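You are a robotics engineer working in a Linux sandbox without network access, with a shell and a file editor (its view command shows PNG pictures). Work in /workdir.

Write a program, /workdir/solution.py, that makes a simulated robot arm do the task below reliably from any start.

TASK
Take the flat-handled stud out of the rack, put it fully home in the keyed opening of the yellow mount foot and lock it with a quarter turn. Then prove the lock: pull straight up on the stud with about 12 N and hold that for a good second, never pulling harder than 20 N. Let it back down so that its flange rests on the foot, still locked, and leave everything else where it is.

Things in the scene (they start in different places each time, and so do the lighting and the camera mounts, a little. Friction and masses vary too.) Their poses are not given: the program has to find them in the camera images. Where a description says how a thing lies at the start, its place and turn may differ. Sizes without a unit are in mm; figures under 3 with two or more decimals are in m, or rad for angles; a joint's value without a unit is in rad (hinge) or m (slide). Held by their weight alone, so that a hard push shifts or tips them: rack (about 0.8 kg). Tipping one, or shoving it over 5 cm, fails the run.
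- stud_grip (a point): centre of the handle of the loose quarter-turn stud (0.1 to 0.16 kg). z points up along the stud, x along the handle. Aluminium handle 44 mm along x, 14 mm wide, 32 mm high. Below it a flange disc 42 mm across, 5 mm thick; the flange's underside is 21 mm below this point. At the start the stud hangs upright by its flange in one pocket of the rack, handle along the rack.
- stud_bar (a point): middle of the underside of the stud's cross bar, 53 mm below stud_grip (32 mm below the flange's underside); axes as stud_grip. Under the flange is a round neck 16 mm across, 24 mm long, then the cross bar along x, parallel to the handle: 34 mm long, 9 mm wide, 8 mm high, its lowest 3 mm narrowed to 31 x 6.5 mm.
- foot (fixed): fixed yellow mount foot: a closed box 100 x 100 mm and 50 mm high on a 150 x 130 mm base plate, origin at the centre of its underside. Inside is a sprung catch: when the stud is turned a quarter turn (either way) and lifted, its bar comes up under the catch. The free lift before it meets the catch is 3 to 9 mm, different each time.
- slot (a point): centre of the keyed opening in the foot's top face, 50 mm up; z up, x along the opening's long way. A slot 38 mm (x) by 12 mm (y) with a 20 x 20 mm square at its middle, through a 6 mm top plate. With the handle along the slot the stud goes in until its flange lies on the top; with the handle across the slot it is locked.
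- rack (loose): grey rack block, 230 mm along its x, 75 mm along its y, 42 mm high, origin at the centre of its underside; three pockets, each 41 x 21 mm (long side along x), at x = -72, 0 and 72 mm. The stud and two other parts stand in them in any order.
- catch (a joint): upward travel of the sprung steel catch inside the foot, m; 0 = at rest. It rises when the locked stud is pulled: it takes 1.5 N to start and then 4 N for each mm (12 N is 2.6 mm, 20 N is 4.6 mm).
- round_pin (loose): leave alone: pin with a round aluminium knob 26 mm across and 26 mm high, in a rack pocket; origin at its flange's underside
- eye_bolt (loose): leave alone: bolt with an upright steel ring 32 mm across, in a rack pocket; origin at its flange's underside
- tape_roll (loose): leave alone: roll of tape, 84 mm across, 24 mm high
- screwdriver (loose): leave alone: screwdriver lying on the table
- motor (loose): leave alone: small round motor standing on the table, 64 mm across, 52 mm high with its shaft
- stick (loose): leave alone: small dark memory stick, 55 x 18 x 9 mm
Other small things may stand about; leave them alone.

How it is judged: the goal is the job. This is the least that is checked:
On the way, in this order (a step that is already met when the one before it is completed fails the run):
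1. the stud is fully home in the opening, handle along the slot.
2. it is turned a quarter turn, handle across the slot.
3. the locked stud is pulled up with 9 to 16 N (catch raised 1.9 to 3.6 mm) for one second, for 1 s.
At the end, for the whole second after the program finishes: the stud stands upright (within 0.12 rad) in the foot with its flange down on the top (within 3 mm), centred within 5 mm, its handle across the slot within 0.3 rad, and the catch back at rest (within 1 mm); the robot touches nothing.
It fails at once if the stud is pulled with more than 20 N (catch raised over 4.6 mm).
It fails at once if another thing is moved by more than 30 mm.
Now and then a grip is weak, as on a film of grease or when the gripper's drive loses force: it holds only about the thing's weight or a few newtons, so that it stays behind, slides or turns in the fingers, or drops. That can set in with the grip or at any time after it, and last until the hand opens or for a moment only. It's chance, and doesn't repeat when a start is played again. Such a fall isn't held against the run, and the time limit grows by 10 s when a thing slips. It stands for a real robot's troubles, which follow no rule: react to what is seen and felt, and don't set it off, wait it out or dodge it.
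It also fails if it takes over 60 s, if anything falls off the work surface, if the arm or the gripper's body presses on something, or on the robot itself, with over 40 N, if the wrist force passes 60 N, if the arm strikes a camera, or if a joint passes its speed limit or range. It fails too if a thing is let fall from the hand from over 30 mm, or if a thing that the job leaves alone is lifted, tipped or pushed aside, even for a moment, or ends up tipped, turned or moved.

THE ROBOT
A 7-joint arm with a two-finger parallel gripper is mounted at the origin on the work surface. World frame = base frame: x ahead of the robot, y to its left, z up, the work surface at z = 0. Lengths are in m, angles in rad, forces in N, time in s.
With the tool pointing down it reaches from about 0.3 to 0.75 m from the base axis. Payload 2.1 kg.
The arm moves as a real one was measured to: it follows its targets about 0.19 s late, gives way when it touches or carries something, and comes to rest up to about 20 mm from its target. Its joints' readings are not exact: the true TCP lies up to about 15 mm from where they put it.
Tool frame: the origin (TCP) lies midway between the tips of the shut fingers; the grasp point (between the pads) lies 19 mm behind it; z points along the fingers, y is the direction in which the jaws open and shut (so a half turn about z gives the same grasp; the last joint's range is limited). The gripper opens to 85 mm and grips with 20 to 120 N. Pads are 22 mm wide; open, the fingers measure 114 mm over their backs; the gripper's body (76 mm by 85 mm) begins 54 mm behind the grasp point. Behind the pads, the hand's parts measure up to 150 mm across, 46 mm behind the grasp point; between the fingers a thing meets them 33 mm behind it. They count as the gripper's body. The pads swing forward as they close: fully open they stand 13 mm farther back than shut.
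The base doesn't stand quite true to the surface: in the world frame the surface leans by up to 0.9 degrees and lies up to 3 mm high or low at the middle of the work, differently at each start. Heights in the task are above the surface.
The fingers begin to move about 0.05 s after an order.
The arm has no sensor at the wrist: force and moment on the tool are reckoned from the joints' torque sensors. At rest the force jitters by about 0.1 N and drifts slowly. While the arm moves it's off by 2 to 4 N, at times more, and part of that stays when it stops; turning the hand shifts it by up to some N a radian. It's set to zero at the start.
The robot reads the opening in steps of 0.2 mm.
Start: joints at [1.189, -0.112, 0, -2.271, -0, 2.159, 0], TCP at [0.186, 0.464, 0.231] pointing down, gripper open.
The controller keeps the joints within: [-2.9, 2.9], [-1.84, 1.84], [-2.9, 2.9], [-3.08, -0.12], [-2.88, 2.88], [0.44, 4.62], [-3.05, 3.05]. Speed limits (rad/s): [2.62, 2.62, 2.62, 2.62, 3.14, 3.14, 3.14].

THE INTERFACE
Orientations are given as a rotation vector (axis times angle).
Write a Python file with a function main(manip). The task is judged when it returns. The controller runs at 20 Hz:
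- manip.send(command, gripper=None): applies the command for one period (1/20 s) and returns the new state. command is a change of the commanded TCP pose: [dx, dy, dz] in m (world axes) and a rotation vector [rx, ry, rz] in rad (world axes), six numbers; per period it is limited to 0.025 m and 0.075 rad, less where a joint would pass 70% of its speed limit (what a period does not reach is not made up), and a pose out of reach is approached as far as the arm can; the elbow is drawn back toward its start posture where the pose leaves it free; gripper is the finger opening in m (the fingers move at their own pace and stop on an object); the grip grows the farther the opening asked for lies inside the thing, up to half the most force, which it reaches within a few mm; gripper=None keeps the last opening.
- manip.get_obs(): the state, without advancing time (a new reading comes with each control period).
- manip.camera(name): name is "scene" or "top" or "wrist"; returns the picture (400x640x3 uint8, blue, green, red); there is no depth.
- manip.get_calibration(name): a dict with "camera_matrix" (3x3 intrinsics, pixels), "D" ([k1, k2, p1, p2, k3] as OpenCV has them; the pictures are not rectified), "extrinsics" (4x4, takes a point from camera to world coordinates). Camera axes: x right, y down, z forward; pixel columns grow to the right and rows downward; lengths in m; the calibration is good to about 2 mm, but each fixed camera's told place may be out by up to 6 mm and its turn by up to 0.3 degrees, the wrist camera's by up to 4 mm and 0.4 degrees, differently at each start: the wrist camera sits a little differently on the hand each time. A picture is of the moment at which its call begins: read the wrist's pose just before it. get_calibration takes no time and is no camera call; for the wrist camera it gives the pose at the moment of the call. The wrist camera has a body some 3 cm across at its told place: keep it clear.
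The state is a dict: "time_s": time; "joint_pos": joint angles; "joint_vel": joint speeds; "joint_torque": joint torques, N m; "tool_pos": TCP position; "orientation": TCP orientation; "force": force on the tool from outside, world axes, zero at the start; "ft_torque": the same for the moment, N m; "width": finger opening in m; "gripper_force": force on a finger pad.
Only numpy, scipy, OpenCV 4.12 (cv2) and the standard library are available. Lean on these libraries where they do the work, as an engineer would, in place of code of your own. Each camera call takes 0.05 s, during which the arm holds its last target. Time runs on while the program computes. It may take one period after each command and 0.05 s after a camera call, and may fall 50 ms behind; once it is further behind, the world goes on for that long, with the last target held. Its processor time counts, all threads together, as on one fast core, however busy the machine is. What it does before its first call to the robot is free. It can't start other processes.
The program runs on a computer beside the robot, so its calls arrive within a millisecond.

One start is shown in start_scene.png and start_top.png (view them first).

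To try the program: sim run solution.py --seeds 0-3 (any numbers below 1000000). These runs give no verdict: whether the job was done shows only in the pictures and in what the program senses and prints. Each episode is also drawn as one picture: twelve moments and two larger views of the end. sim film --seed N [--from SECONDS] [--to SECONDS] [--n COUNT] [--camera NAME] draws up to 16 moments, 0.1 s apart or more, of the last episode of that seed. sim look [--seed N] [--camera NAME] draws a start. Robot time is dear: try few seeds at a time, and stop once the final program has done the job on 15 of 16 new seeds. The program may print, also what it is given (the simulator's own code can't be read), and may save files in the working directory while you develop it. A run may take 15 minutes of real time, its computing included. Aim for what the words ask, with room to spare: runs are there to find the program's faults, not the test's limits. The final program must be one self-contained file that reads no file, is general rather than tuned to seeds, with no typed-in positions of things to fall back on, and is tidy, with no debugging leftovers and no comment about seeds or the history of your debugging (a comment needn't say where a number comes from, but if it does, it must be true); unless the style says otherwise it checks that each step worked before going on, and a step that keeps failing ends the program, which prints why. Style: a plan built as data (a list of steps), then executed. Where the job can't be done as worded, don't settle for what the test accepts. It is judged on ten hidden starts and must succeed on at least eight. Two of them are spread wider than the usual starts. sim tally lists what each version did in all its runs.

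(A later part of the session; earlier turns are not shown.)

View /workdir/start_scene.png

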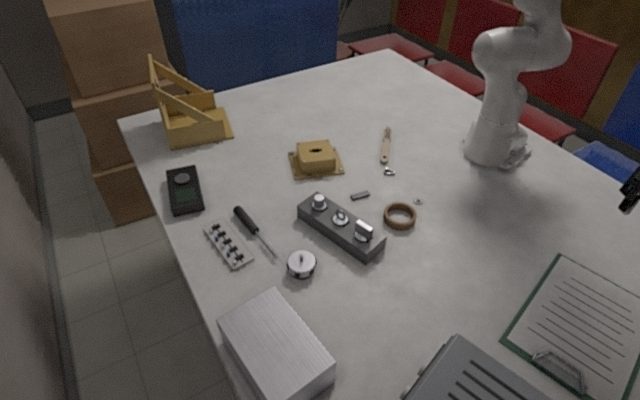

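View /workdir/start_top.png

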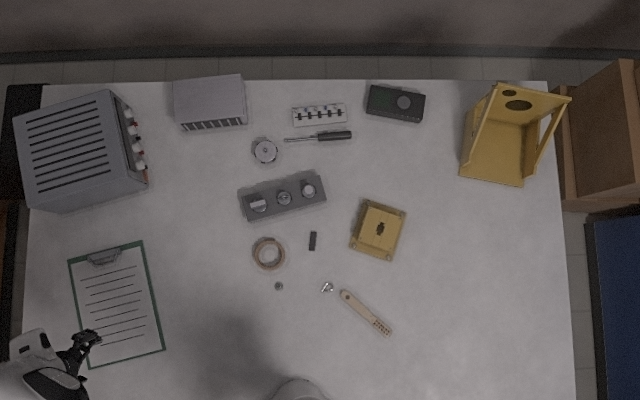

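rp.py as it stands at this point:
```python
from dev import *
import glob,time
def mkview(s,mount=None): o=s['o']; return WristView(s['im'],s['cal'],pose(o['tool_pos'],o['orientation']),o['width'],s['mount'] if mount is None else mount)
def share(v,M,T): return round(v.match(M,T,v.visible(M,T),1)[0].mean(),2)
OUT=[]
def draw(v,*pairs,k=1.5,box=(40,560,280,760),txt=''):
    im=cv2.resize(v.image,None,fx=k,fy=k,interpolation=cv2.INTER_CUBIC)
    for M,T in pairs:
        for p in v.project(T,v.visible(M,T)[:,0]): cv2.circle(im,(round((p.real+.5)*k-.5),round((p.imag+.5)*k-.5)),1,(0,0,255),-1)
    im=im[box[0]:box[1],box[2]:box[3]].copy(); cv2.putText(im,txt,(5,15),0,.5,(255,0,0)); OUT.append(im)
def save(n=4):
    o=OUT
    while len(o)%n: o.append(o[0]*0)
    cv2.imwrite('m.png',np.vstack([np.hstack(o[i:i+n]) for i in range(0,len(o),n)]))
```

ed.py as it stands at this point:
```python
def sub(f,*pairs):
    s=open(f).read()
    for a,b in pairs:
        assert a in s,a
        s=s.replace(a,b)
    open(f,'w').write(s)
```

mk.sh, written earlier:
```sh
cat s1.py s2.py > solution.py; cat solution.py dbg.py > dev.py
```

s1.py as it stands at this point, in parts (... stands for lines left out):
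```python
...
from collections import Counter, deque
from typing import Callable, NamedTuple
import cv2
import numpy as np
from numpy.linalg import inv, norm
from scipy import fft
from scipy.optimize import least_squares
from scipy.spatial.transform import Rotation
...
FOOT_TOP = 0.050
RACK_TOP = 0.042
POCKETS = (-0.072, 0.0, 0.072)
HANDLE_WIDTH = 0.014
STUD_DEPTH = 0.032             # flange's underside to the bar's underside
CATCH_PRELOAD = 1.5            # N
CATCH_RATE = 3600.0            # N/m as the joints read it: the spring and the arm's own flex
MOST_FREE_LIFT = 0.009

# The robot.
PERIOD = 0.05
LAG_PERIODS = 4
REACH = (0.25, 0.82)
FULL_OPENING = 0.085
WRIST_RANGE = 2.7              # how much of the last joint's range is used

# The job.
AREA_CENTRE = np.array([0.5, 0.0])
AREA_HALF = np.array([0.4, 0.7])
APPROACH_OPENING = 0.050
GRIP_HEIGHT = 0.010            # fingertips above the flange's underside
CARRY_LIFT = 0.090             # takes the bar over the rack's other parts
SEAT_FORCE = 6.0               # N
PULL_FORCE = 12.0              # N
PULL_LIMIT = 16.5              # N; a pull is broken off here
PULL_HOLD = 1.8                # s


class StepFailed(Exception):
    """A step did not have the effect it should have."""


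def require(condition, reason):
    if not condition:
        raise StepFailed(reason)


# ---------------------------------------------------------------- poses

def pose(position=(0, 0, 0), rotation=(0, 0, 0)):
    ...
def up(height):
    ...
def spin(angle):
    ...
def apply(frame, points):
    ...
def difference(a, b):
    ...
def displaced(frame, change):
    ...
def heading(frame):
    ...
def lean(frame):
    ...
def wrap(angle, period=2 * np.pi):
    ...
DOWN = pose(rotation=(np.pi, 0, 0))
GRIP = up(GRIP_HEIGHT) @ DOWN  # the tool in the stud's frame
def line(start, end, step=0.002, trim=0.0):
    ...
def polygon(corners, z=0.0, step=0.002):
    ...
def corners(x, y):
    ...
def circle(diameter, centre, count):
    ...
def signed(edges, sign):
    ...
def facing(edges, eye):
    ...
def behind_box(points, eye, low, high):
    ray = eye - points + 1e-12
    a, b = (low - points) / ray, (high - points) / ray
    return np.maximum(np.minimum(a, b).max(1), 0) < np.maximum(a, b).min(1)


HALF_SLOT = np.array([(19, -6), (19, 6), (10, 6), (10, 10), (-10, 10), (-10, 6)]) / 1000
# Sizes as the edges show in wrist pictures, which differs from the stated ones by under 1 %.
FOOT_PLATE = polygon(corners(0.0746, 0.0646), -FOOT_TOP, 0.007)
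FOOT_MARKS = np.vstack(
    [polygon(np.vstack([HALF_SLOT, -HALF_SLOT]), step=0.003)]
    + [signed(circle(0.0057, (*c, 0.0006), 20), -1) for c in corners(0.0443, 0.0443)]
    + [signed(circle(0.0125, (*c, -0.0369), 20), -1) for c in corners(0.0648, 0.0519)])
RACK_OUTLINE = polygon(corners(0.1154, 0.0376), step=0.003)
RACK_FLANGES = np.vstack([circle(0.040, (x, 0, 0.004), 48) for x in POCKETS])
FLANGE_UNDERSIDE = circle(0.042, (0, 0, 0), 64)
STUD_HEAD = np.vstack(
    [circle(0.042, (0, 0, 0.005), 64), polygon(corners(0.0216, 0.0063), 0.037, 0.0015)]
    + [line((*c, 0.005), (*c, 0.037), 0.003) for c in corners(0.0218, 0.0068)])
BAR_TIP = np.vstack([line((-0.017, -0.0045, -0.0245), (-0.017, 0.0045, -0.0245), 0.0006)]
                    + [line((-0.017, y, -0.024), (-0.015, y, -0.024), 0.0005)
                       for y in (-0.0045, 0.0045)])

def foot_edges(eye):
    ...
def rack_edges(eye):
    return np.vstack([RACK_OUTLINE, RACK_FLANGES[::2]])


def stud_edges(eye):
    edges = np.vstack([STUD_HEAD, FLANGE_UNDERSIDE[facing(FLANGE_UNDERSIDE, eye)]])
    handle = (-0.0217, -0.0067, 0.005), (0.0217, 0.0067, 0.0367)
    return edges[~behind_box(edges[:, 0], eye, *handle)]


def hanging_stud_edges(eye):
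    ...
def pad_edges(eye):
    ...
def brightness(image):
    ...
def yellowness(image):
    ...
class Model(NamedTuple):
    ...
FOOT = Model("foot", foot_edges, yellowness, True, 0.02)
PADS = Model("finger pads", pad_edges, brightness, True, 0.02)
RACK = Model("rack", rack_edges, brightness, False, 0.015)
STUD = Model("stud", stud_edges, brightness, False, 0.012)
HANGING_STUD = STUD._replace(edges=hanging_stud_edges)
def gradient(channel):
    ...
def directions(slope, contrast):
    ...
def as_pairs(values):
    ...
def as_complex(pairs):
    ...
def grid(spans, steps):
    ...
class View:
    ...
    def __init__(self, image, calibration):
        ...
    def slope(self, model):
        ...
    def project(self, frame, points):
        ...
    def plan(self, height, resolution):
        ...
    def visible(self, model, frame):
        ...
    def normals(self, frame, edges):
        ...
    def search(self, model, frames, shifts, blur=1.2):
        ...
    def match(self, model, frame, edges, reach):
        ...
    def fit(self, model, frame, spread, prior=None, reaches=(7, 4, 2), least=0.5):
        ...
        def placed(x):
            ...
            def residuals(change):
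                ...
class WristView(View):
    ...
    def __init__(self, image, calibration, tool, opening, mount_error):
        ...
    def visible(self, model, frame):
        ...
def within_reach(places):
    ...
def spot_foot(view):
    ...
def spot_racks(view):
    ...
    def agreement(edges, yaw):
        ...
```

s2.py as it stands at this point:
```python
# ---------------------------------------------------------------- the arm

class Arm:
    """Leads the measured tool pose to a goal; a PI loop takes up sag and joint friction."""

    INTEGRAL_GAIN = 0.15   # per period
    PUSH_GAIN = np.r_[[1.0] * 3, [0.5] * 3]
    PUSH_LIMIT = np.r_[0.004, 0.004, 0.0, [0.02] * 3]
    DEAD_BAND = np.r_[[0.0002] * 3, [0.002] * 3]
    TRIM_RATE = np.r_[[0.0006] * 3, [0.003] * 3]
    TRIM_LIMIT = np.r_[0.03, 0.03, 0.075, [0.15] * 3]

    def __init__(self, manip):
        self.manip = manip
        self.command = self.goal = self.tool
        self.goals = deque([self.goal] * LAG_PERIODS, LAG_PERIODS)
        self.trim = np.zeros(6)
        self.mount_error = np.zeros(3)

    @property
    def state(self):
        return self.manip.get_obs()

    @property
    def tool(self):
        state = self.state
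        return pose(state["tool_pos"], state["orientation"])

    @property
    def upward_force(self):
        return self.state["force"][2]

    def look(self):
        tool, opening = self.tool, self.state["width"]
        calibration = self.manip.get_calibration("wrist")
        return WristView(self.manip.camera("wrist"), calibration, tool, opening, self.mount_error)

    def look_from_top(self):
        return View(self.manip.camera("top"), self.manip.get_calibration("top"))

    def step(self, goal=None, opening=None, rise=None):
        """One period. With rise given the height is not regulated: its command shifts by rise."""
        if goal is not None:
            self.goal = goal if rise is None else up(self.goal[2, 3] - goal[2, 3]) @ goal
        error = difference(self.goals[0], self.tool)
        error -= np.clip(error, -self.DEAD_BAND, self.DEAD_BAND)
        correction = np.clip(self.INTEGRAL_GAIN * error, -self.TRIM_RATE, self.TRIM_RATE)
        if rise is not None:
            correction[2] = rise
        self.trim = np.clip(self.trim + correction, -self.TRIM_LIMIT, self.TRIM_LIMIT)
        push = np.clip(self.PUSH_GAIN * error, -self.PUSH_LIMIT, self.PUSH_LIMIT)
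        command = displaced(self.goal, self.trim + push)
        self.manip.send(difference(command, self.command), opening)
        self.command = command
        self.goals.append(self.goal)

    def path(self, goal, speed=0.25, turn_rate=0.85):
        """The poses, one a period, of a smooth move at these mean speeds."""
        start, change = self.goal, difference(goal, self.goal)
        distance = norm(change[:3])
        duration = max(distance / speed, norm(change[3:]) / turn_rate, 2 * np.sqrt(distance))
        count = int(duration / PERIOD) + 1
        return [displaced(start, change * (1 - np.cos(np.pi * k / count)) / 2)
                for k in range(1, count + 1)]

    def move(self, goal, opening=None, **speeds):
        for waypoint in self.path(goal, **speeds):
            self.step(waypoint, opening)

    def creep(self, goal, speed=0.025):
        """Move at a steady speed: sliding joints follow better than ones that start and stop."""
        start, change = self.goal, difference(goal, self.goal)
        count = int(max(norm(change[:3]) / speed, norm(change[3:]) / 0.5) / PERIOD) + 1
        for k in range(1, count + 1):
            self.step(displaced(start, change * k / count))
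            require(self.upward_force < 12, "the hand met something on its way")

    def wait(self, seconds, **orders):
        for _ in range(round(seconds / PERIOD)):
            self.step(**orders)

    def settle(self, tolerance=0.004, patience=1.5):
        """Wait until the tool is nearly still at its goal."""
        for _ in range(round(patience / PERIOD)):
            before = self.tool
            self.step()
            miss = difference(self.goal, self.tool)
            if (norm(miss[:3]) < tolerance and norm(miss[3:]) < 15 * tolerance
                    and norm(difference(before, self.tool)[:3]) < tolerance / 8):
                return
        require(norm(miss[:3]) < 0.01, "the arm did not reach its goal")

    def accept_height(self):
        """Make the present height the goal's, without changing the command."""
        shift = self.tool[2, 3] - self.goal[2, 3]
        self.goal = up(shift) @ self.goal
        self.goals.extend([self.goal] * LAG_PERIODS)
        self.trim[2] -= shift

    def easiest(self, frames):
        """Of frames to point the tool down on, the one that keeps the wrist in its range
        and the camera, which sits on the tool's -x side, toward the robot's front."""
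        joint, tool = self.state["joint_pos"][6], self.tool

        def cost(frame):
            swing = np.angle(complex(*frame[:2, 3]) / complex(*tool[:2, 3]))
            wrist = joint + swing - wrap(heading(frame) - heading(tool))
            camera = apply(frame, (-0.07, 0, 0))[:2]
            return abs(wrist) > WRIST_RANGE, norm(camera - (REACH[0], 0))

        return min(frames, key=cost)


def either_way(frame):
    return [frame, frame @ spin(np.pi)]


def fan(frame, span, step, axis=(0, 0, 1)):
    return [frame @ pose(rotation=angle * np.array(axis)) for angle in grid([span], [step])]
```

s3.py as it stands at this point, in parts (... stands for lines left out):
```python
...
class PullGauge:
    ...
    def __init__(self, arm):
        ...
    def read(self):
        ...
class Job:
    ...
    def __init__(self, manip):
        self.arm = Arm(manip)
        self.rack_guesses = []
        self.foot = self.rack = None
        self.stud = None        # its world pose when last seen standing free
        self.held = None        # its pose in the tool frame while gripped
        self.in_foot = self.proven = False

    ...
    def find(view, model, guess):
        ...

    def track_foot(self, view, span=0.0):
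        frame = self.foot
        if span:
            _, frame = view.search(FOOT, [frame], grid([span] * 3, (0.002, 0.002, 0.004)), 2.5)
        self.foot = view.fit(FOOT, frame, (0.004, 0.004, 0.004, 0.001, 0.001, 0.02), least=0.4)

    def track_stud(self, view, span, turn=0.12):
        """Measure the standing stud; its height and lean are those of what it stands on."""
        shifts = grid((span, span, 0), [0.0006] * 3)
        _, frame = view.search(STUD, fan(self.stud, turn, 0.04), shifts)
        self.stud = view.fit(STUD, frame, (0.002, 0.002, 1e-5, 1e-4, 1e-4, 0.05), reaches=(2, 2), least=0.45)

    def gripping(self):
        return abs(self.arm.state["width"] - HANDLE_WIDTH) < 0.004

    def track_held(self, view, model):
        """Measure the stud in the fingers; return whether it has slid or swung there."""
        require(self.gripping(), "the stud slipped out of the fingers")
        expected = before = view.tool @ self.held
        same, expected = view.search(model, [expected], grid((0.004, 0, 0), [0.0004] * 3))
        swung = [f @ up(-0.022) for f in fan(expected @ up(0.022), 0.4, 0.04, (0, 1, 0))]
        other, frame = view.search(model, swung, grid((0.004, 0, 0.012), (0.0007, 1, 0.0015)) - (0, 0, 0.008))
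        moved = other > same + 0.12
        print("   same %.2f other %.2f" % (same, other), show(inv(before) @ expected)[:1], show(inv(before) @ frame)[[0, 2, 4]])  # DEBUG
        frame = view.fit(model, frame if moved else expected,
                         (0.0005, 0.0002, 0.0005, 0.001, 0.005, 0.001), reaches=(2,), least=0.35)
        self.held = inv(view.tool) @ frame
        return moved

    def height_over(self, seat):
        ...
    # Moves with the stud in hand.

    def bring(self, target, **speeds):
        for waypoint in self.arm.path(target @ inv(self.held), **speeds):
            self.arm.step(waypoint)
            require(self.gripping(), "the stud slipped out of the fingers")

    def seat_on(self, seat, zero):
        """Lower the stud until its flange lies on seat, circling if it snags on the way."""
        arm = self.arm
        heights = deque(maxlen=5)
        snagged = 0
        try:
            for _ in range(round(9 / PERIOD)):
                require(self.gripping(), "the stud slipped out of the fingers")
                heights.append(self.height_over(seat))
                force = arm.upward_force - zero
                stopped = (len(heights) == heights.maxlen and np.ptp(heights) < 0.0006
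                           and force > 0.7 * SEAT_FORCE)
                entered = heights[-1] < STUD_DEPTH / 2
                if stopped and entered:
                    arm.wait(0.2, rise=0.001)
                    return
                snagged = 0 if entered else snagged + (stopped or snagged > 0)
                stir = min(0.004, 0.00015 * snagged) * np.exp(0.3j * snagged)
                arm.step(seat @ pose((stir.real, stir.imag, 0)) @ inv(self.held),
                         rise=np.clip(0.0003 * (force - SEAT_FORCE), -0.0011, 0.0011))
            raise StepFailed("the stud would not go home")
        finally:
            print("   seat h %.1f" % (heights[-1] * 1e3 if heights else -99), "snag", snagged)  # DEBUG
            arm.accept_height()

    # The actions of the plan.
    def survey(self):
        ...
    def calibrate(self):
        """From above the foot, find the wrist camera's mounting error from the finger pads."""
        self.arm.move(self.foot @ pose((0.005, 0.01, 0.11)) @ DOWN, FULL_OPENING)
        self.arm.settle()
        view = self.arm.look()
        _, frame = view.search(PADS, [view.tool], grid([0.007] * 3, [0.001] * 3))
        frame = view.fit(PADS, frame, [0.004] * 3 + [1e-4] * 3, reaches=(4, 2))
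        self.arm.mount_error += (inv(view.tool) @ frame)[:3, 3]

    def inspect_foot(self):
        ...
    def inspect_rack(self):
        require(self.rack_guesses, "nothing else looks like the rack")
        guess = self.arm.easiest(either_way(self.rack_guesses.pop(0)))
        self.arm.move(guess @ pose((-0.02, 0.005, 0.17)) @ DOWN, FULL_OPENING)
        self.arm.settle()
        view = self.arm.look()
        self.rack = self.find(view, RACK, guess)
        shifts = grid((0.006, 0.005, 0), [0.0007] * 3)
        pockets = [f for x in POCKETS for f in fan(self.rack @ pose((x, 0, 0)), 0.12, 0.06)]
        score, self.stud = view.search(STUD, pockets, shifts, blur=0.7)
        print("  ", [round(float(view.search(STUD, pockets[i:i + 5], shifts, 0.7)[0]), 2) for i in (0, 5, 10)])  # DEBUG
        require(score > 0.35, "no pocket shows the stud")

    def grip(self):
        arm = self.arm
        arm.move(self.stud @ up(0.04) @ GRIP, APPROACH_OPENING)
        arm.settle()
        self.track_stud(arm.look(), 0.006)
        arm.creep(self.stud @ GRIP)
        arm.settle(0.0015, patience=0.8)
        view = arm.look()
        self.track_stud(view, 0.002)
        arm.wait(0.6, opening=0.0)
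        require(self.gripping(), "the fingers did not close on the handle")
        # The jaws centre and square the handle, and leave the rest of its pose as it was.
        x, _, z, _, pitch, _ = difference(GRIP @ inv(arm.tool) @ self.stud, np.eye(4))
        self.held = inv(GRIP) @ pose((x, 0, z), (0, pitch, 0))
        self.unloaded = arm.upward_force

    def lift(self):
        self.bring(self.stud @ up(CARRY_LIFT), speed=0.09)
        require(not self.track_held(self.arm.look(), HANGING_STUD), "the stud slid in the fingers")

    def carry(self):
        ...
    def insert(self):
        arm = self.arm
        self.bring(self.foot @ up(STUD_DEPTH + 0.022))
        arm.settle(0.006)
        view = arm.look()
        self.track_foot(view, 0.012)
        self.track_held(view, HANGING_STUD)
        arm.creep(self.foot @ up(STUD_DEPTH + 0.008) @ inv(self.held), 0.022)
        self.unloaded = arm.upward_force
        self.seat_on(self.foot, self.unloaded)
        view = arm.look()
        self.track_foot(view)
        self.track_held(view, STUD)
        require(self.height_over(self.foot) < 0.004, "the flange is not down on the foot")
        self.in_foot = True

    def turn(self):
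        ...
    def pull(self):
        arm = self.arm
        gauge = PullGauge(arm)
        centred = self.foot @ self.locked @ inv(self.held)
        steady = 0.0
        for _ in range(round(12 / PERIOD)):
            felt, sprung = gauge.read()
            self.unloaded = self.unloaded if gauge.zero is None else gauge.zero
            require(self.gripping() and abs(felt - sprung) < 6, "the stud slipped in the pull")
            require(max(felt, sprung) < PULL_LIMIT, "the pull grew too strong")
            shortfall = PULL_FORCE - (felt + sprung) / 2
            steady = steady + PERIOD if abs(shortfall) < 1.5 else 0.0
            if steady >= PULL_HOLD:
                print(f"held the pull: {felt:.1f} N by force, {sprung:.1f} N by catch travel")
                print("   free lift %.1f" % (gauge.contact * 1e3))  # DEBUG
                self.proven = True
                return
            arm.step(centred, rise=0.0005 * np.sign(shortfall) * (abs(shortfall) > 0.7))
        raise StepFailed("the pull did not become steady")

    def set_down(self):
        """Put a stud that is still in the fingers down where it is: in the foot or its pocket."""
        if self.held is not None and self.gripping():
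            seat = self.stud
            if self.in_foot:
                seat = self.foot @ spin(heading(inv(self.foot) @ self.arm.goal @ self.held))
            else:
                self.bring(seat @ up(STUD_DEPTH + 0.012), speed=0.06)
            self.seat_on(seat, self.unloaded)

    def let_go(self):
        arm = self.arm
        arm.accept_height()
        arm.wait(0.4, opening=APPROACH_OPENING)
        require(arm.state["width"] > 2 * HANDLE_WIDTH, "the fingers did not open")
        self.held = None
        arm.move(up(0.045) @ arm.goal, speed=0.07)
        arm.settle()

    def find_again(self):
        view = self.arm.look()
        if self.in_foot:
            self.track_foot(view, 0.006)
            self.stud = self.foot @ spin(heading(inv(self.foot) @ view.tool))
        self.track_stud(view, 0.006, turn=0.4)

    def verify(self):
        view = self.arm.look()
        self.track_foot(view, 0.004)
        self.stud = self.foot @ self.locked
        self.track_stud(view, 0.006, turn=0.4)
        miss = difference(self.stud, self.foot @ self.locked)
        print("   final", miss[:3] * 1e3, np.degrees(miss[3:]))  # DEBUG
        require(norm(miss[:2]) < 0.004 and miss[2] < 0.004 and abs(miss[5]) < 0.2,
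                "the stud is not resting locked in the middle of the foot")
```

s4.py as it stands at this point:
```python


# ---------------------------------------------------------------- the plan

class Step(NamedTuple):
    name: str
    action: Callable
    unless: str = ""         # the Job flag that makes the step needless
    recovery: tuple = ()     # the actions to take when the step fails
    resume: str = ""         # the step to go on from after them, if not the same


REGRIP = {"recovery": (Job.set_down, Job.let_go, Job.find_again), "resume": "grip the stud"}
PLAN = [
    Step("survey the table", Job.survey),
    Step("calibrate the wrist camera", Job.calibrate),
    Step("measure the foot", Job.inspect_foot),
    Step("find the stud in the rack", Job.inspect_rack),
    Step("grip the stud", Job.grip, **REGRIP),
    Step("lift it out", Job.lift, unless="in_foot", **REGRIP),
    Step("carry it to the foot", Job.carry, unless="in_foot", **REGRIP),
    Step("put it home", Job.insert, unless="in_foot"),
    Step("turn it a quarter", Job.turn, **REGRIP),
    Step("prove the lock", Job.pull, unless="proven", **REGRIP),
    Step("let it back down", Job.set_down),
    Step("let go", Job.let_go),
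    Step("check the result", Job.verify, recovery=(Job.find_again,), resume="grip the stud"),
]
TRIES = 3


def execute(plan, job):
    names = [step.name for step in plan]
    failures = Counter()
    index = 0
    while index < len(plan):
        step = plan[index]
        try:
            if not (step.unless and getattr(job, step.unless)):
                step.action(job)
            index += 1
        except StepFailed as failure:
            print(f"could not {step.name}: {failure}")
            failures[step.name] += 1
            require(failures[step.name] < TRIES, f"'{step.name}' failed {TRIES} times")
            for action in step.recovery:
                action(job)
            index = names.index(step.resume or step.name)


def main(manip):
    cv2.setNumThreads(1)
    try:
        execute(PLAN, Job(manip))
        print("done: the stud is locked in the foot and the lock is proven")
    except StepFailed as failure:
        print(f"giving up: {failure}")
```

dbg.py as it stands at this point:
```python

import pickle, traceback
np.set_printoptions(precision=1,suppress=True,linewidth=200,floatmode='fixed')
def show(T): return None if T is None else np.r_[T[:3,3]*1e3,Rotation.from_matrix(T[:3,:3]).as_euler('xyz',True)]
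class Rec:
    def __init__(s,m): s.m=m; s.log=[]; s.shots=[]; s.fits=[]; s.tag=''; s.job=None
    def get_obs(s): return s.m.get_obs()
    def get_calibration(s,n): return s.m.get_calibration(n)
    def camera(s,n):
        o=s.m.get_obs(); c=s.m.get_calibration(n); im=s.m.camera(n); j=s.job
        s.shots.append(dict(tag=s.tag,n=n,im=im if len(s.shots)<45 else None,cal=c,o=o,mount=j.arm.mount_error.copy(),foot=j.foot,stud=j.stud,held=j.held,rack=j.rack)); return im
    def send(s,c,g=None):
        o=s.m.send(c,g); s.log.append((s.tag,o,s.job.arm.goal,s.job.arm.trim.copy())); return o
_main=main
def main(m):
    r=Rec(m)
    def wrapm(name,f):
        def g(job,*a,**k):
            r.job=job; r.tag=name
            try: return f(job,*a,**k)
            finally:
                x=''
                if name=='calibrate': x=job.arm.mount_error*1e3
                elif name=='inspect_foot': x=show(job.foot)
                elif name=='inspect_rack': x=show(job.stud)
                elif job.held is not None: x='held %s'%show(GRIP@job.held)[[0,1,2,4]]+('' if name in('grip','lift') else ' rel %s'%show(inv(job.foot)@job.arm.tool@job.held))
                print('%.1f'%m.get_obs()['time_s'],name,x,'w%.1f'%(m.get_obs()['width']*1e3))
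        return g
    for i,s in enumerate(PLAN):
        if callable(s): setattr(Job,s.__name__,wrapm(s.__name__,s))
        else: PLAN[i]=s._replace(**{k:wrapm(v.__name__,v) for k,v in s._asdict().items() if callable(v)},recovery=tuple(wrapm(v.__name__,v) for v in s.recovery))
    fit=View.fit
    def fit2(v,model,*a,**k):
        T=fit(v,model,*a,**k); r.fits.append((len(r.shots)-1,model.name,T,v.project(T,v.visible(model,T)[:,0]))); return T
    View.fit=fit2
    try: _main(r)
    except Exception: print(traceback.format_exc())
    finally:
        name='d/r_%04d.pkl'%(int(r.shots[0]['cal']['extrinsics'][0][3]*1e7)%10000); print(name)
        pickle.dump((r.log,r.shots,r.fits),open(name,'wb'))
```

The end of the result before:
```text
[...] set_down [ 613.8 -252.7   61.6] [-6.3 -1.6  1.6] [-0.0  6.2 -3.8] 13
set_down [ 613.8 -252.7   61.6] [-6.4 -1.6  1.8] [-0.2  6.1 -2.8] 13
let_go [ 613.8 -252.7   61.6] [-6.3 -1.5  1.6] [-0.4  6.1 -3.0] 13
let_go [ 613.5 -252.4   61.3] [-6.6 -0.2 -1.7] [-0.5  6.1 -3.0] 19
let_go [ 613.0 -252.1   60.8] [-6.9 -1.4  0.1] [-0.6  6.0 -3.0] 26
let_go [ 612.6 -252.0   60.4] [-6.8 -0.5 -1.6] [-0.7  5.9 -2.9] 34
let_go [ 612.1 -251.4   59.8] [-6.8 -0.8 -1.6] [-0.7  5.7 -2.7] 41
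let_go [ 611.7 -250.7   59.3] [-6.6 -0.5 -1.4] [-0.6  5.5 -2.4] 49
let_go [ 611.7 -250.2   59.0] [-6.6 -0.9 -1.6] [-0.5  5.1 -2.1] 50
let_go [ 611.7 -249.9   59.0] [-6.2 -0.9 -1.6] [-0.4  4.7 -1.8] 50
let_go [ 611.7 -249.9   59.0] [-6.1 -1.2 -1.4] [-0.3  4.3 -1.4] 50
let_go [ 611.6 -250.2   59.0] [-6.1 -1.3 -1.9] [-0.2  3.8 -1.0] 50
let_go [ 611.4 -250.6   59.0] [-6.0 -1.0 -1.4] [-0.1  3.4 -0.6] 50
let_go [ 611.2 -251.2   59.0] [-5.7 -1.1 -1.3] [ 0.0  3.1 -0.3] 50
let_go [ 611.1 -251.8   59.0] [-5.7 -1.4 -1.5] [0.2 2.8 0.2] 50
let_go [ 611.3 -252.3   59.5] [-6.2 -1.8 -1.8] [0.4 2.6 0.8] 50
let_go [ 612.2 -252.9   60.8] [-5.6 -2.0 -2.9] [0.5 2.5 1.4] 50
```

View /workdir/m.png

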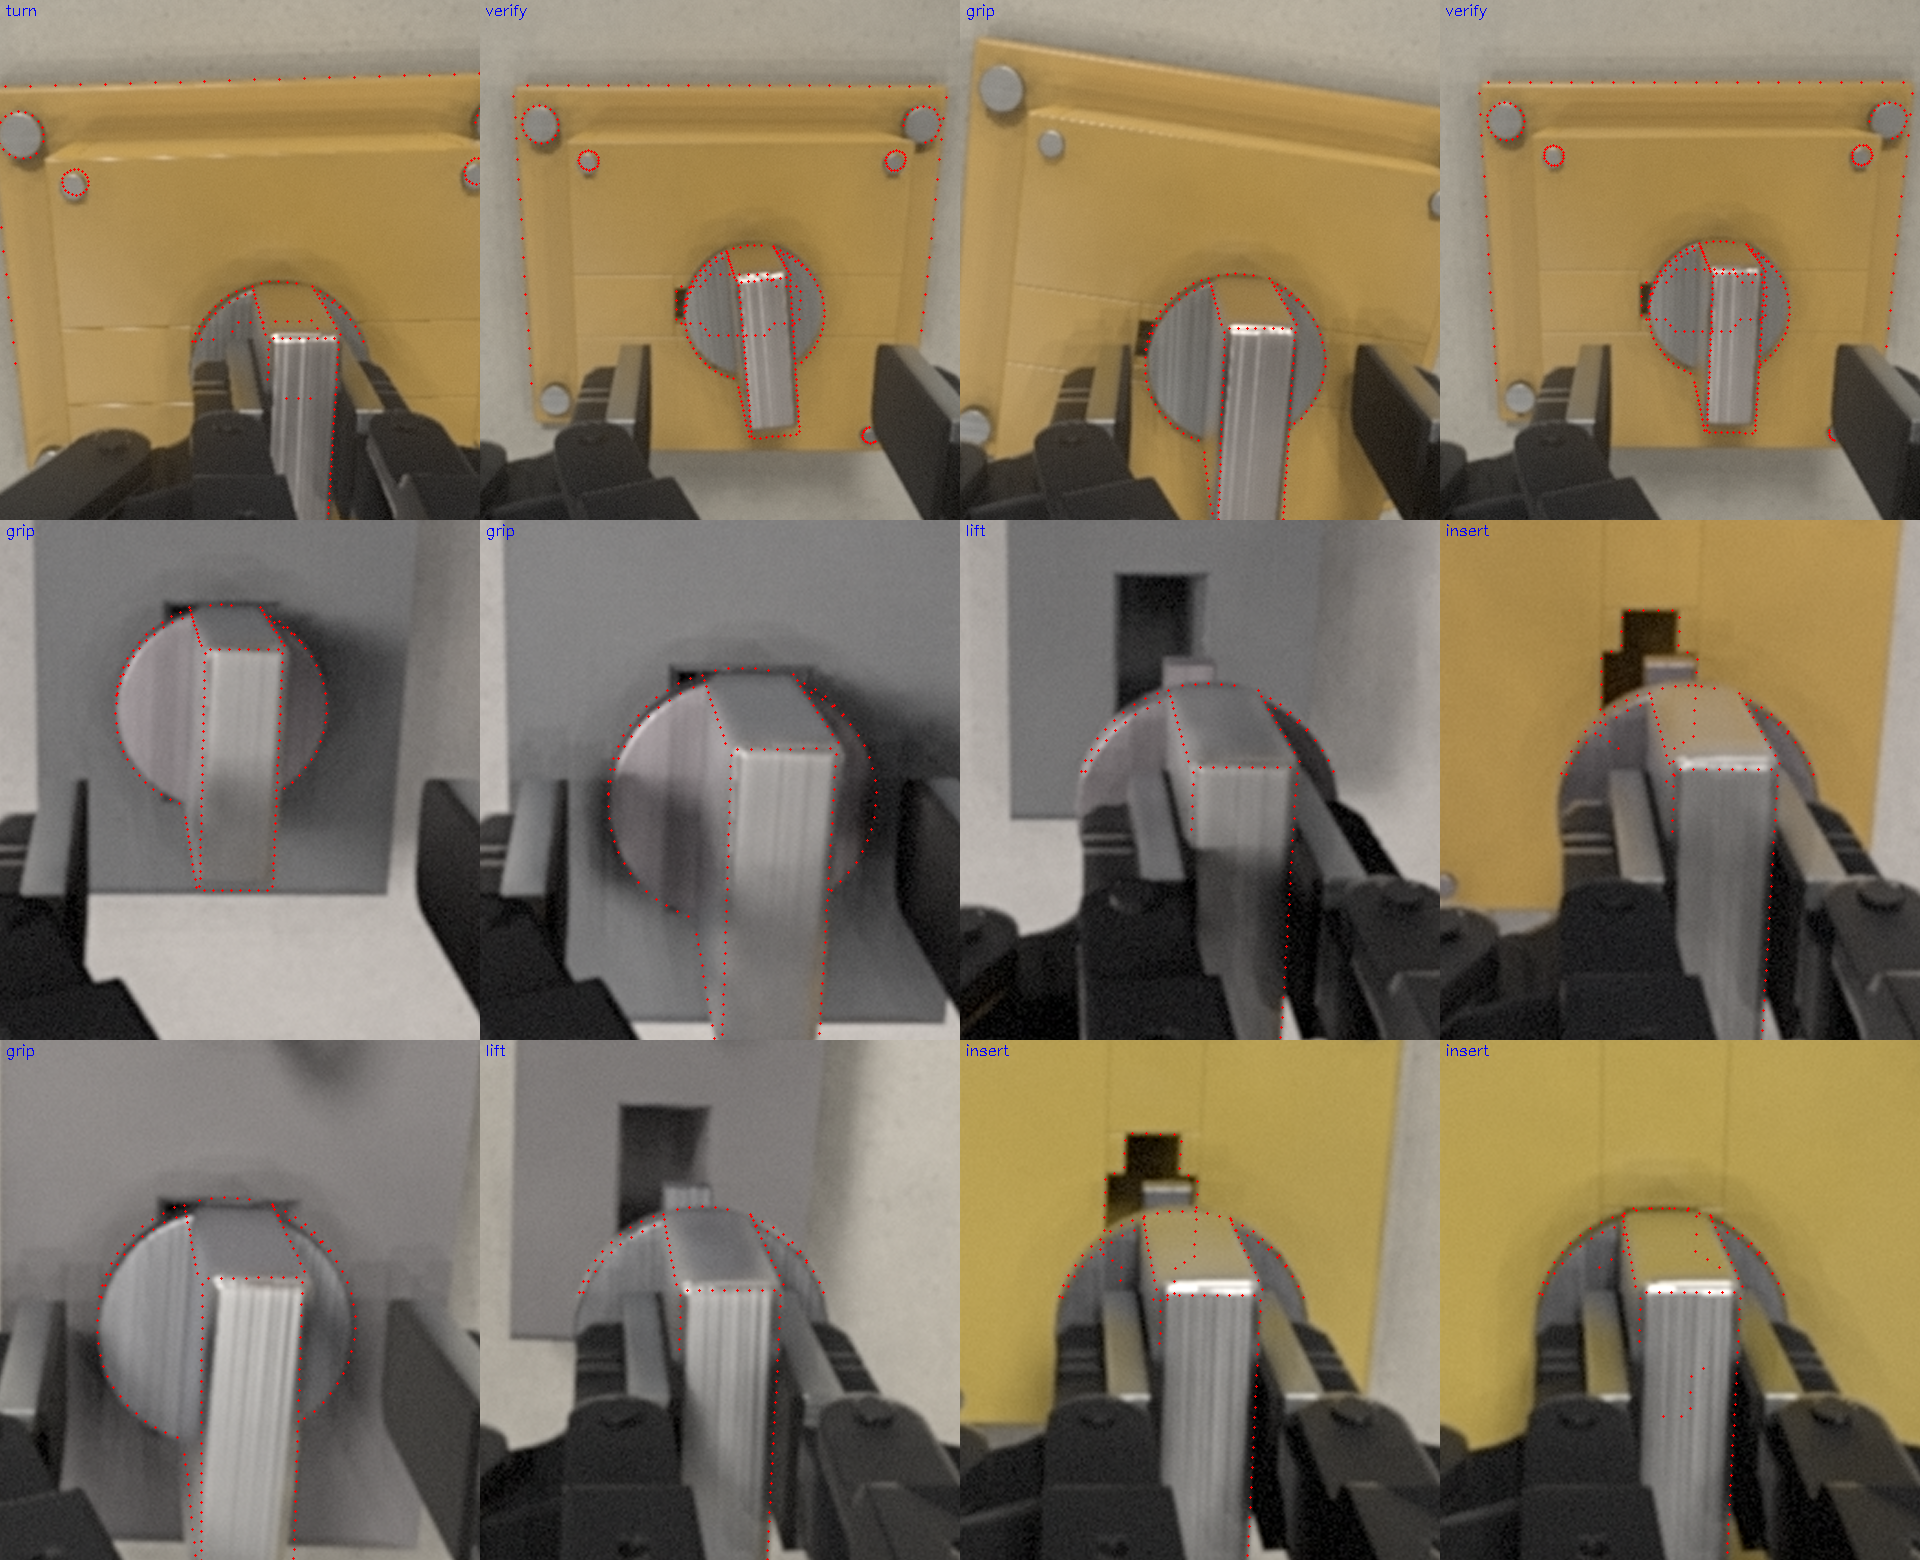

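```bash
cd /workdir; cat > t9.py <<'E'
from rp import *
D=[]
for f in sorted(glob.glob('d/r_*')):
    log,S,fits=pickle.load(open(f,'rb'))
    if len(S)<10: continue
    ft={(t[0],t[1]):t[2] for t in fits}
    h=np.mean([(inv(ft[i,'foot'])@mkview(S[i]).tool)[2,3] for i in(8,9)])
    g=[l for l in log if l[0]=='grip' and l[1]['width']<.0145][0][1]; z=g['tool_pos'][2]-h
    T=S[4]['rack']; off=inv(T)@S[4]['stud']; o=[(T@off)[2,3]-z]
    for i in(4,5):
        v=mkview(S[i]); _,T=v.search(RACK,[T],grid((.004,.004,0),[.0007]*3)); T=v.fit(RACK,T,(.002,.002,.001,.001,.001,.01),reaches=(3,2),least=0); o.append((T@off)[2,3]-z)
    print(f,h,np.array(o)*1e3)
    for i in range(4,11):
        v=mkview(S[i]); T=ft[i,'stud'].copy(); eye=v.pose[:3,3]
        zt=z if i<6 else T[2,3] if i==10 else v.tool[2,3]-h
        T[:3,3]=eye+(T[:3,3]-eye)*(zt-eye[2])/(T[2,3]-eye[2]); D.append((i,v,T))
def mk(p,bar):
    d,zt,a,b,zh,c,e,db,zb=p/1e3
    U=circle(db,(0,0,0),64)
    H=np.vstack([circle(d,(0,0,zt),64),polygon(corners(a,b),zh,.0015)]+[line((*q,.005),(*q,.036),.003) for q in corners(c,e)])
    def ed(eye):
        E=np.vstack([H,U[facing(U,eye)]]); E=E[~behind_box(E[:,0],eye,(-.021,-.0062,.005),(.021,.0062,.0359))]
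        return np.vstack([E,BAR_TIP+[[zb,0,0],[0,0,0]]]) if bar else E
    return STUD._replace(edges=ed)
def sc(p): return np.mean([v.search(mk(p,i in(6,7)),[T],grid((.0016,.0004,0),[.0002]*3),.7)[0] for i,v,T in D])
p=np.array([42,5,21.6,6.3,37,21.8,6.8,42,0]); best=sc(p); print(best)
for it in range(3):
    for k in range(9):
        for s in(-.3,.3):
            while True:
                q=p.copy(); q[k]+=s; b=sc(q)
                if b>best+3e-4: best,p=b,q
                else: break
    print(best,p)
E
python3 t9.py
```

```text
d/r_0326.pkl 0.00985894283601698 [1.5 0.8 0.6]
d/r_3845.pkl 0.00703825327416456 [-1.5 -0.6 -0.1]
d/r_7756.pkl 0.010810303598956541 [1.9 1.3 0.8]
d/r_9784.pkl 0.008095756166775402 [-0.2  0.1 -0.2]
d/r_9804.pkl 0.007308211787044057 [-2.2 -1.6 -1.4]
0.6124436718368566
0.7088711042812018 [42.0  4.1 21.0  5.7 36.7 17.0  7.1 40.5 -0.3]
0.7111086308169141 [42.0  4.4 21.3  5.7 36.4 17.0  7.1 40.5 -0.3]
0.7111086308169141 [42.0  4.4 21.3  5.7 36.4 17.0  7.1 40.5 -0.3]
```

```bash
cd /workdir; python3 - <<'E'
from ed import sub
sub('s1.py',("circle(0.042, (0, 0, 0), 64)","circle(0.041, (0, 0, 0), 64)"),
("(0, 0, 0.005), 64), polygon(corners(0.0216, 0.0063), 0.037,","(0, 0, 0.0044), 64), polygon(corners(0.0213, 0.0058), 0.0365,"),
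("line((*c, 0.005), (*c, 0.037), 0.003) for c in corners(0.0218, 0.0068)","line((*c, 0.005), (*c, 0.036), 0.003) for c in corners(0.0215, 0.0068)"),
("(-0.0217, -0.0067, 0.005), (0.0217, 0.0067, 0.0367)","(-0.0212, -0.0065, 0.005), (0.0212, 0.0065, 0.036)"),
("# Sizes as the edges show in wrist pictures, which differs from the stated ones by under 1 %.","# Sizes as the edges show in wrist pictures: slightly off the stated ones, most where rounded."),
("RACK_FLANGES[::2]])","RACK_FLANGES[::3]])"),
('''def require(condition, reason):
    if not condition:
        raise StepFailed(reason)''','''class GripFailed(StepFailed):
    """A failure that only a fresh grip can mend."""


def require(condition, reason, failure=StepFailed):
    if not condition:
        raise failure(reason)'''),
("REACH = (0.25, 0.82)\n","REACH = (0.25, 0.82)           # how far from the base things are looked for\nVIEW_REACH = 0.72              # how far out the hand goes for an overview\n"))
sub('s2.py',('''    def easiest(''','''    def relax(self):
        """Stay at the present height, neither pressing nor pulling."""
        self.accept_height()
        self.trim[2] = self.NEUTRAL_TRIM

    def overview(self, frame, offset):
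        """Go with open fingers to look down on frame from offset."""
        goal = frame @ pose(offset) @ DOWN
        goal[:2, 3] *= min(1.0, VIEW_REACH / norm(goal[:2, 3]))
        self.move(goal, FULL_OPENING)
        self.settle()

    def easiest('''),("\n    def __init__(self, manip):","    NEUTRAL_TRIM = 0.005   # about what the arm's sag takes\n\n    def __init__(self, manip):"))
s=open('s3.py').read()
s=s.replace('require(self.gripping(), "the stud slipped out of the fingers")','self.check_grip()')
a=s.index("    def find_again"); b=s.index("    def verify")
s=s[:a]+'''    def find_again(self):
        """Look for the stud standing in the foot or in its pocket, the nearer place first."""
        arm = self.arm
        places = [(True, self.foot), (False, self.pocket)]
        places.sort(key=lambda item: norm(difference(item[1], arm.tool)[:2]))
        for self.in_foot, place in places:
            if self.in_foot:
                place = place @ spin(heading(inv(place) @ arm.tool))
            if norm(difference(place, arm.tool)[:2]) > 0.02:
                arm.move(up(max(0.0, FOOT_TOP + CARRY_LIFT - arm.goal[2, 3])) @ arm.goal)
                arm.move(place @ up(CARRY_LIFT) @ GRIP)
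            arm.move(place @ up(HOVER) @ GRIP)
            arm.settle()
            view = arm.look()
            self.stud = place
            try:
                self.track_support(view)
                self.track_stud(view, 0.007, turn=0.5)
                return
            except StepFailed as failure:
                print(f"the stud is not in the {'foot' if self.in_foot else 'rack'}: {failure}")
        raise StepFailed("the stud has fallen where it cannot be gripped upright")

'''+s[b:]
open('s3.py','w').write(s)
sub('s1.py',("CARRY_LIFT =","HOVER = 0.040                  # from the grip to clear above the handle\nCARRY_LIFT ="))
sub('s3.py',
("    def track_held(",'''    def check_grip(self):
        require(self.gripping(), "the stud is not in the fingers", GripFailed)

    def track_held('''),
("self.foot = self.rack = None","self.foot = self.rack = self.pocket = None"),
("        self.in_foot = self.proven","        self.locked = None      # its locked pose in the foot's frame\n        self.unloaded = 0.0     # the force reading with no contact\n        self.in_foot = self.proven"),
("    def track_stud(",'''    def track_support(self, view):
        """Measure what the stud stands on, and move the stud's pose along with it."""
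        if self.in_foot:
            place = inv(self.foot) @ self.stud
            self.track_foot(view, 0.008)
            self.stud = self.foot @ place
        else:
            place = inv(self.rack) @ self.stud
            _, frame = view.search(RACK, [self.rack], grid((0.004, 0.004, 0), [0.0007] * 3))
            self.rack = view.fit(RACK, frame, (0.002, 0.002, 0.0012, 0.001, 0.001, 0.01),
                                 reaches=(3, 2), least=0.2)
            self.stud = self.rack @ place

    def track_stud('''),
("""        _, frame = view.search(STUD, fan(self.stud, turn, 0.04), shifts)
""","""        score, frame = view.search(STUD, fan(self.stud, turn, 0.04), shifts)
        print("   stud score %.2f" % score)  # DEBUG
        require(score > 0.38, "no upright stud is to be seen")
"""),
("""        self.arm.move(self.foot @ pose((0.005, 0.01, 0.11)) @ DOWN, FULL_OPENING)
        self.arm.settle()
""","""        self.arm.overview(self.foot, (0.005, 0.01, 0.11))
"""),
("""        self.arm.move(guess @ pose((-0.02, 0.005, 0.17)) @ DOWN, FULL_OPENING)
        self.arm.settle()
""","""        self.arm.overview(guess, (-0.02, 0.018, 0.17))
"""),
('''"no pocket shows the stud")
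''','''"no pocket shows the stud")
        self.pocket = self.stud
'''),("score > 0.35","score > 0.45"),
("up(0.04) @ GRIP","up(HOVER) @ GRIP"),
("""        self.track_stud(arm.look(), 0.006)
""","""        view = arm.look()
        self.track_support(view)
        self.track_stud(view, 0.006)
"""),
("""        self.track_stud(view, 0.002)
        arm.wait(0.6, opening=0.0)
        require(self.gripping(), "the fingers did not close on the handle")
""","""        self.track_support(view)
        self.track_stud(view, 0.005)
        arm.wait(0.25, opening=0.0)
        tool = arm.tool
        arm.wait(0.3)
        self.check_grip()
"""),("GRIP @ inv(arm.tool) @ self.stud","GRIP @ inv(tool) @ self.stud"),
('''        require(not self.track_held(self.arm.look(), HANGING_STUD), "the stud slid in the fingers")''','''        slid = self.track_held(self.arm.look(), HANGING_STUD)
        require(not slid, "the stud slid in the fingers")'''),
("def seat_on(self, seat, zero):","def seat_on(self, seat):"),("force = arm.upward_force - zero","force = arm.upward_force - self.unloaded"),
("self.seat_on(self.foot, self.unloaded)","self.seat_on(self.foot)"),("self.seat_on(seat, self.unloaded)","self.seat_on(seat)"),
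("entered = heights[-1] <","entered = self.in_foot or heights[-1] <"),
("arm.wait(0.2, rise=0.001)","arm.wait(0.3, rise=0.0015)   # take the pressure off again"),
("""        arm.accept_height()
        arm.wait(0.4, opening=APPROACH_OPENING)
""","""        arm.relax()
        arm.wait(0.3, opening=APPROACH_OPENING)
"""),("arm.move(up(0.045) @ arm.goal, speed=0.07)\n        arm.settle()","arm.move(up(HOVER) @ arm.goal, speed=0.07)\n        arm.wait(0.4)"),
("""            require(self.gripping() and abs(felt - sprung) < 6, "the stud slipped in the pull")
""","""            self.check_grip()
            require(sprung - felt < 4.5, "the stud slid in the fingers")
"""),
("    def set_down(self):",'''    def relax(self):
        self.arm.relax()

    def set_down(self):'''),
("norm(miss[:2]) < 0.004 and miss[2] < 0.004 and","norm(miss[:2]) < 0.004 and"),
)
s=open('s4.py').read()
a=s.index("class Step"); b=s.index("def main")
s=s[:a]+'''class Step(NamedTuple):
    name: str
    action: Callable
    unless: str = ""       # the Job flag that makes the step needless
    recovery: tuple = ()   # actions that follow a failure; without any the step is repeated


GRIP_STEP = "grip the stud"   # where the plan goes on after a recovery
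REGRIP = (Job.relax, Job.set_down, Job.let_go, Job.find_again)
TRIES = 3
PLAN = [
    Step("survey the table", Job.survey),
    Step("calibrate the wrist camera", Job.calibrate),
    Step("measure the foot", Job.inspect_foot),
    Step("find the stud in the rack", Job.inspect_rack),
    Step(GRIP_STEP, Job.grip, recovery=REGRIP),
    Step("lift it out", Job.lift, unless="in_foot", recovery=REGRIP),
    Step("carry it to the foot", Job.carry, unless="in_foot"),
    Step("put it home", Job.insert, unless="in_foot"),
    Step("turn it a quarter", Job.turn, recovery=REGRIP),
    Step("prove the lock", Job.pull, unless="proven", recovery=REGRIP),
    Step("let it back down", Job.set_down),
    Step("let go", Job.let_go),
    Step("confirm the result", Job.verify, recovery=(Job.find_again,)),
]


def execute(plan, job):
    names = [step.name for step in plan]
    failures = Counter()
    index = 0
    while index < len(plan):
        step = plan[index]
        try:
            if not (step.unless and getattr(job, step.unless)):
                step.action(job)
            index += 1
        except StepFailed as failure:
            print(f"could not {step.name}: {failure}")
            failures[step.name] += 1
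            require(failures[step.name] < TRIES, f"'{step.name}' failed {TRIES} times")
            recovery = REGRIP if isinstance(failure, GripFailed) else step.recovery
            for action in recovery:
                action(job)
            if recovery:
                index = names.index(GRIP_STEP)


'''+s[b:]
open('s4.py','w').write(s)
sub('dbg.py',("    fit=View.fit\n","    global REGRIP\n    REGRIP=tuple(wrapm(v.__name__,v) for v in REGRIP)\n    fit=View.fit\n"))
E
sh mk.sh; rm d/r_*; sim run dev.py --seeds 9,11-15 | grep -v drawn | grep -v -e survey -e calib -e inspect_foot -e printed -e carry
```

```text
seed 9: ran (34.61 s, 0.56 s of it while the program computed)
  peaks (forces smoothed over 0.04 s; joint_speed as a share of its limit): {'wrist_N': 13.84, 'joint_speed': 0.4}
       [0.2, 0.76, 0.33]
    8.3 inspect_rack [607.3 179.6  42.7   0.2   1.3 109.9] w84.9
       stud score 0.72
       stud score 0.71
    13.3 grip held [ 0.2  0.0  0.9 -0.1] w13.0
       same 0.64 other 0.64 [-0.8] [-0.8  1.0  0.0]
    14.4 lift held [-0.3  0.1  0.9 -0.0] w13.0
       same 0.53 other 0.57 [0.4] [0.4 1.0 0.0]
       seat h -0.4 snag 0
       same 0.58 other 0.61 [-0.8] [-1.6  1.0  2.3]
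    21.0 insert held [-0.7  0.4  1.4 -0.4] rel [ 0.1 -1.6  0.4 -0.2 -0.3  0.1] w13.0
       same 0.56 other 0.64 [-0.4] [ 0.3 -2.0  0.0]
    23.3 turn held [-0.9  0.1  1.0 -0.6] rel [ -0.7  -0.1  -0.2   0.2  -0.4 -91.6] w13.0
    held the pull: 12.5 N by force, 12.0 N by catch travel
       free lift 3.3
    29.2 pull held [-0.9  0.1  1.0 -0.6] rel [ -0.3   0.2   6.0  -0.1   0.2 -89.9] w13.0
       seat h -0.5 snag 0
    31.9 set_down held [-0.9  0.1  1.0 -0.6] rel [  0.7  -0.8  -0.5   0.1  -0.1 -90.0] w13.0
    33.2 let_go  w50.0
       stud score 0.57
       final [ 0.8  0.2 -0.0] [0.0 0.0 0.9]
    33.2 verify  w50.0
    done: the stud is locked in the foot and the lock is proven
    d/r_3845.pkl
seed 11: ran (32.47 s, 0.53 s of it while the program computed)
  peaks (forces smoothed over 0.04 s; joint_speed as a share of its limit): {'wrist_N': 12.48, 'joint_speed': 0.4}
       [0.35, 0.34, 0.69]
    7.1 inspect_rack [ 530.4 -187.8   43.4    0.1   -0.8  -81.6] w84.9
       stud score 0.60
       stud score 0.58
    12.4 grip held [ 0.1  0.0  0.7 -0.1] w13.0
       same 0.55 other 0.53 [-0.4] [-0.3  1.0 -2.3]
    13.5 lift held [-0.4  0.0  0.7  0.1] w13.0
       same 0.56 other 0.58 [0.0] [ 0.4 -2.0  2.3]
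       seat h 0.9 snag 0
       same 0.63 other 0.67 [0.0] [-0.2 -0.5  2.3]
    19.4 insert held [-0.4 -0.2  0.5  0.2] rel [ 1.2  0.7  0.6  0.1 -0.1 -0.2] w13.0
       same 0.51 other 0.60 [-0.4] [-0.4  4.0  0.0]
    21.7 turn held [-0.6 -0.3  0.6  0.1] rel [ 2.0 -0.5  0.5 -0.1 -0.3 91.5] w13.0
    held the pull: 11.4 N by force, 12.1 N by catch travel
       free lift 5.8
    27.1 pull held [-0.6 -0.3  0.6  0.1] rel [-0.7 -0.7  9.3  0.1  0.2 89.9] w13.0
       seat h 0.8 snag 0
    29.8 set_down held [-0.6 -0.3  0.6  0.1] rel [ 1.1  0.7  0.8 -0.2 -0.1 89.9] w13.0
    31.1 let_go  w50.0
       stud score 0.53
       final [ 0.7 -0.3  0.0] [-0.0  0.0  0.4]
    31.1 verify  w50.0
    done: the stud is locked in the foot and the lock is proven
    d/r_5116.pkl
seed 12: ran (34.94 s, 0.59 s of it while the program computed)
  peaks (forces smoothed over 0.04 s; joint_speed as a share of its limit): {'wrist_N': 14.23, 'joint_speed': 0.41}
       [0.3, 0.74, 0.38]
    7.5 inspect_rack [567.4 263.3  45.8  -0.4   0.1  80.9] w84.9
       stud score 0.68
       stud score 0.64
    12.8 grip held [ 0.9 -0.0  1.6 -0.1] w13.0
       same 0.60 other 0.62 [-0.8] [-0.8 -0.5  0.0]
    13.8 lift held [-0.1 -0.0  1.7 -0.2] w13.0
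       same 0.54 other 0.57 [0.4] [ 0.2 -0.5  2.3]
       seat h -0.4 snag 0
       same 0.60 other 0.62 [0.0] [-0.2 -0.5  2.3]
    21.3 insert held [ 0.4 -0.1  2.0  0.1] rel [ 2.7 -0.9  0.1  0.0 -0.1  0.1] w13.0
       same 0.62 other 0.65 [1.2] [ 1.4 -0.5 -2.3]
    23.6 turn held [1.5 0.1 2.2 0.2] rel [ -0.1  -1.4   0.3   0.2  -0.1 -91.5] w13.0
    held the pull: 11.8 N by force, 12.5 N by catch travel
       free lift 6.1
    29.6 pull held [1.5 0.1 2.2 0.2] rel [ -0.7   0.0   9.4  -0.3   0.1 -89.9] w13.0
       seat h 0.1 snag 0
    32.2 set_down held [1.5 0.1 2.2 0.2] rel [  1.2  -0.1   0.1   0.5  -0.0 -90.0] w13.0
    33.5 let_go  w50.0
       stud score 0.69
       final [2.0 0.3 0.0] [-0.0  0.0  2.1]
    33.6 verify  w50.0
    done: the stud is locked in the foot and the lock is proven
    d/r_3530.pkl
seed 13: ran (34.83 s, 0.47 s of it while the program computed)
  peaks (forces smoothed over 0.04 s; joint_speed as a share of its limit): {'wrist_N': 14.18, 'joint_speed': 0.41}
       [0.19, 0.76, 0.32]
    8.3 inspect_rack [507.7 229.7  47.6  -0.0  -0.5  88.8] w84.9
       stud score 0.73
       stud score 0.72
    13.4 grip held [ 0.4 -0.0  1.6 -0.1] w13.0
       same 0.63 other 0.62 [-0.0] [-0.0 -0.5  0.0]
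    14.5 lift held [ 0.6  0.0  1.5 -0.3] w13.0
       same 0.57 other 0.61 [0.4] [-0.4  1.0  2.3]
       seat h 0.2 snag 0
       same 0.55 other 0.59 [0.0] [-0.9 -0.5  2.3]
    21.0 insert held [ 1.0  0.2  1.7 -0.1] rel [ 1.2 -0.8  0.6  0.0 -0.2  0.1] w13.0
       same 0.62 other 0.66 [-1.2] [-0.7 -0.5  2.3]
    23.3 turn held [-0.2  0.1  1.6 -0.0] rel [ -0.0   1.6   0.2   0.2   0.0 -91.4] w13.0
    held the pull: 11.2 N by force, 12.9 N by catch travel
       free lift 7.7
    29.5 pull held [-0.2  0.1  1.6 -0.0] rel [ -0.3  -0.2  11.1  -0.2   0.1 -89.9] w13.0
       seat h 0.1 snag 0
    32.2 set_down held [-0.2  0.1  1.6 -0.0] rel [  0.2   0.0   0.1   0.2   0.0 -90.0] w13.0
    33.5 let_go  w50.0
       stud score 0.59
       final [ 0.6  0.5 -0.0] [-0.0 -0.0 -0.3]
    33.5 verify  w50.0
    done: the stud is locked in the foot and the lock is proven
    d/r_6554.pkl
seed 14: ran (33.42 s, 0.52 s of it while the program computed)
  peaks (forces smoothed over 0.04 s; joint_speed as a share of its limit): {'wrist_N': 13.83, 'joint_speed': 0.4}
       [0.33, 0.66, 0.27]
    7.6 inspect_rack [634.4 104.6  45.7  -0.4   1.0  98.0] w84.9
       stud score 0.61
       stud score 0.61
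    12.4 grip held [ 0.6 -0.0  2.0 -0.1] w13.0
       same 0.49 other 0.49 [0.0] [ 0.0 -0.5  0.0]
    13.4 lift held [ 0.7 -0.1  2.0 -0.1] w13.0
       same 0.68 other 0.66 [-0.4] [-0.6 -0.5  2.3]
       seat h 0.8 snag 0
       same 0.56 other 0.60 [0.4] [-0.5 -0.5  2.3]
    20.5 insert held [ 0.9  0.0  2.2 -0.3] rel [ 1.8 -2.0  1.0  0.0 -0.2 -0.0] w13.0
       same 0.60 other 0.62 [0.4] [-1.2 -0.5  2.3]
    22.8 turn held [ 1.5 -0.1  2.1 -0.1] rel [ -0.7   0.6   0.4  -0.1   0.1 -91.6] w13.0
    held the pull: 13.0 N by force, 11.5 N by catch travel
       free lift 3.3
    28.3 pull held [ 1.5 -0.1  2.1 -0.1] rel [  0.6  -0.6   6.5   0.2   0.1 -89.9] w13.0
       seat h 0.1 snag 0
    30.8 set_down held [ 1.5 -0.1  2.1 -0.1] rel [ -1.0   0.9   0.1  -0.0   0.1 -90.0] w13.0
    32.1 let_go  w50.0
       stud score 0.60
       final [-0.6  1.1 -0.0] [-0.0  0.0  1.1]
    32.1 verify  w50.0
    done: the stud is locked in the foot and the lock is proven
    d/r_4434.pkl
seed 15: ran (46.73 s, 0.53 s of it while the program computed)
  peaks (forces smoothed over 0.04 s; joint_speed as a share of its limit): {'wrist_N': 13.53, 'joint_speed': 0.38}
       [0.46, 0.75, 0.25]
    8.3 inspect_rack [ 528.5 -377.6   40.9    0.2   -0.5  -94.5] w84.9
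       stud score 0.63
       stud score 0.65
    13.2 grip held [-1.3 -0.0  0.4 -0.0] w13.0
       same 0.51 other 0.53 [-0.8] [-0.1 -0.5  0.0]
    14.3 lift held [-2.1 -0.0  0.1 -0.0] w13.0
       same 0.63 other 0.62 [0.4] [ 0.4 -0.5  0.0]
       seat h 28.0 snag 154
    27.7 insert held [-1.7 -0.2  0.1 -0.4] rel [-0.3  0.8 28.0  0.1  0.2  0.0] w13.0
    could not put it home: the stud would not go home
       same 0.44 other 0.58 [0.4] [ 1.6 -2.0 -4.6]
       seat h -2.2 snag 0
       same 0.53 other 0.54 [0.8] [-0.1 -0.5  2.3]
    33.2 insert held [ 0.7  0.1 -1.3 -4.9] rel [ 2.9  2.1 -1.5  0.1 -0.0 -0.1] w13.0
       same 0.57 other 0.57 [-0.4] [-1.1  2.5  0.0]
    35.5 turn held [ 0.4  0.2 -1.0 -4.8] rel [ 1.0 -1.1 -1.2  0.5  0.2 91.6] w13.0
    held the pull: 11.7 N by force, 12.8 N by catch travel
       free lift 8.3
    41.4 pull held [ 0.4  0.2 -1.0 -4.8] rel [ 0.5  0.7 10.3 -0.1 -0.1 89.9] w13.0
       seat h -0.9 snag 0
    44.0 set_down held [ 0.4  0.2 -1.0 -4.8] rel [-0.8 -1.3 -0.9  0.0  0.1 89.9] w13.0
    45.3 let_go  w50.0
       stud score 0.58
       final [-1.7 -1.6 -0.0] [-0.0 -0.0  1.0]
    45.4 verify  w50.0
    done: the stud is locked in the foot and the lock is proven
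    d/r_8352.pkl
6 run
```

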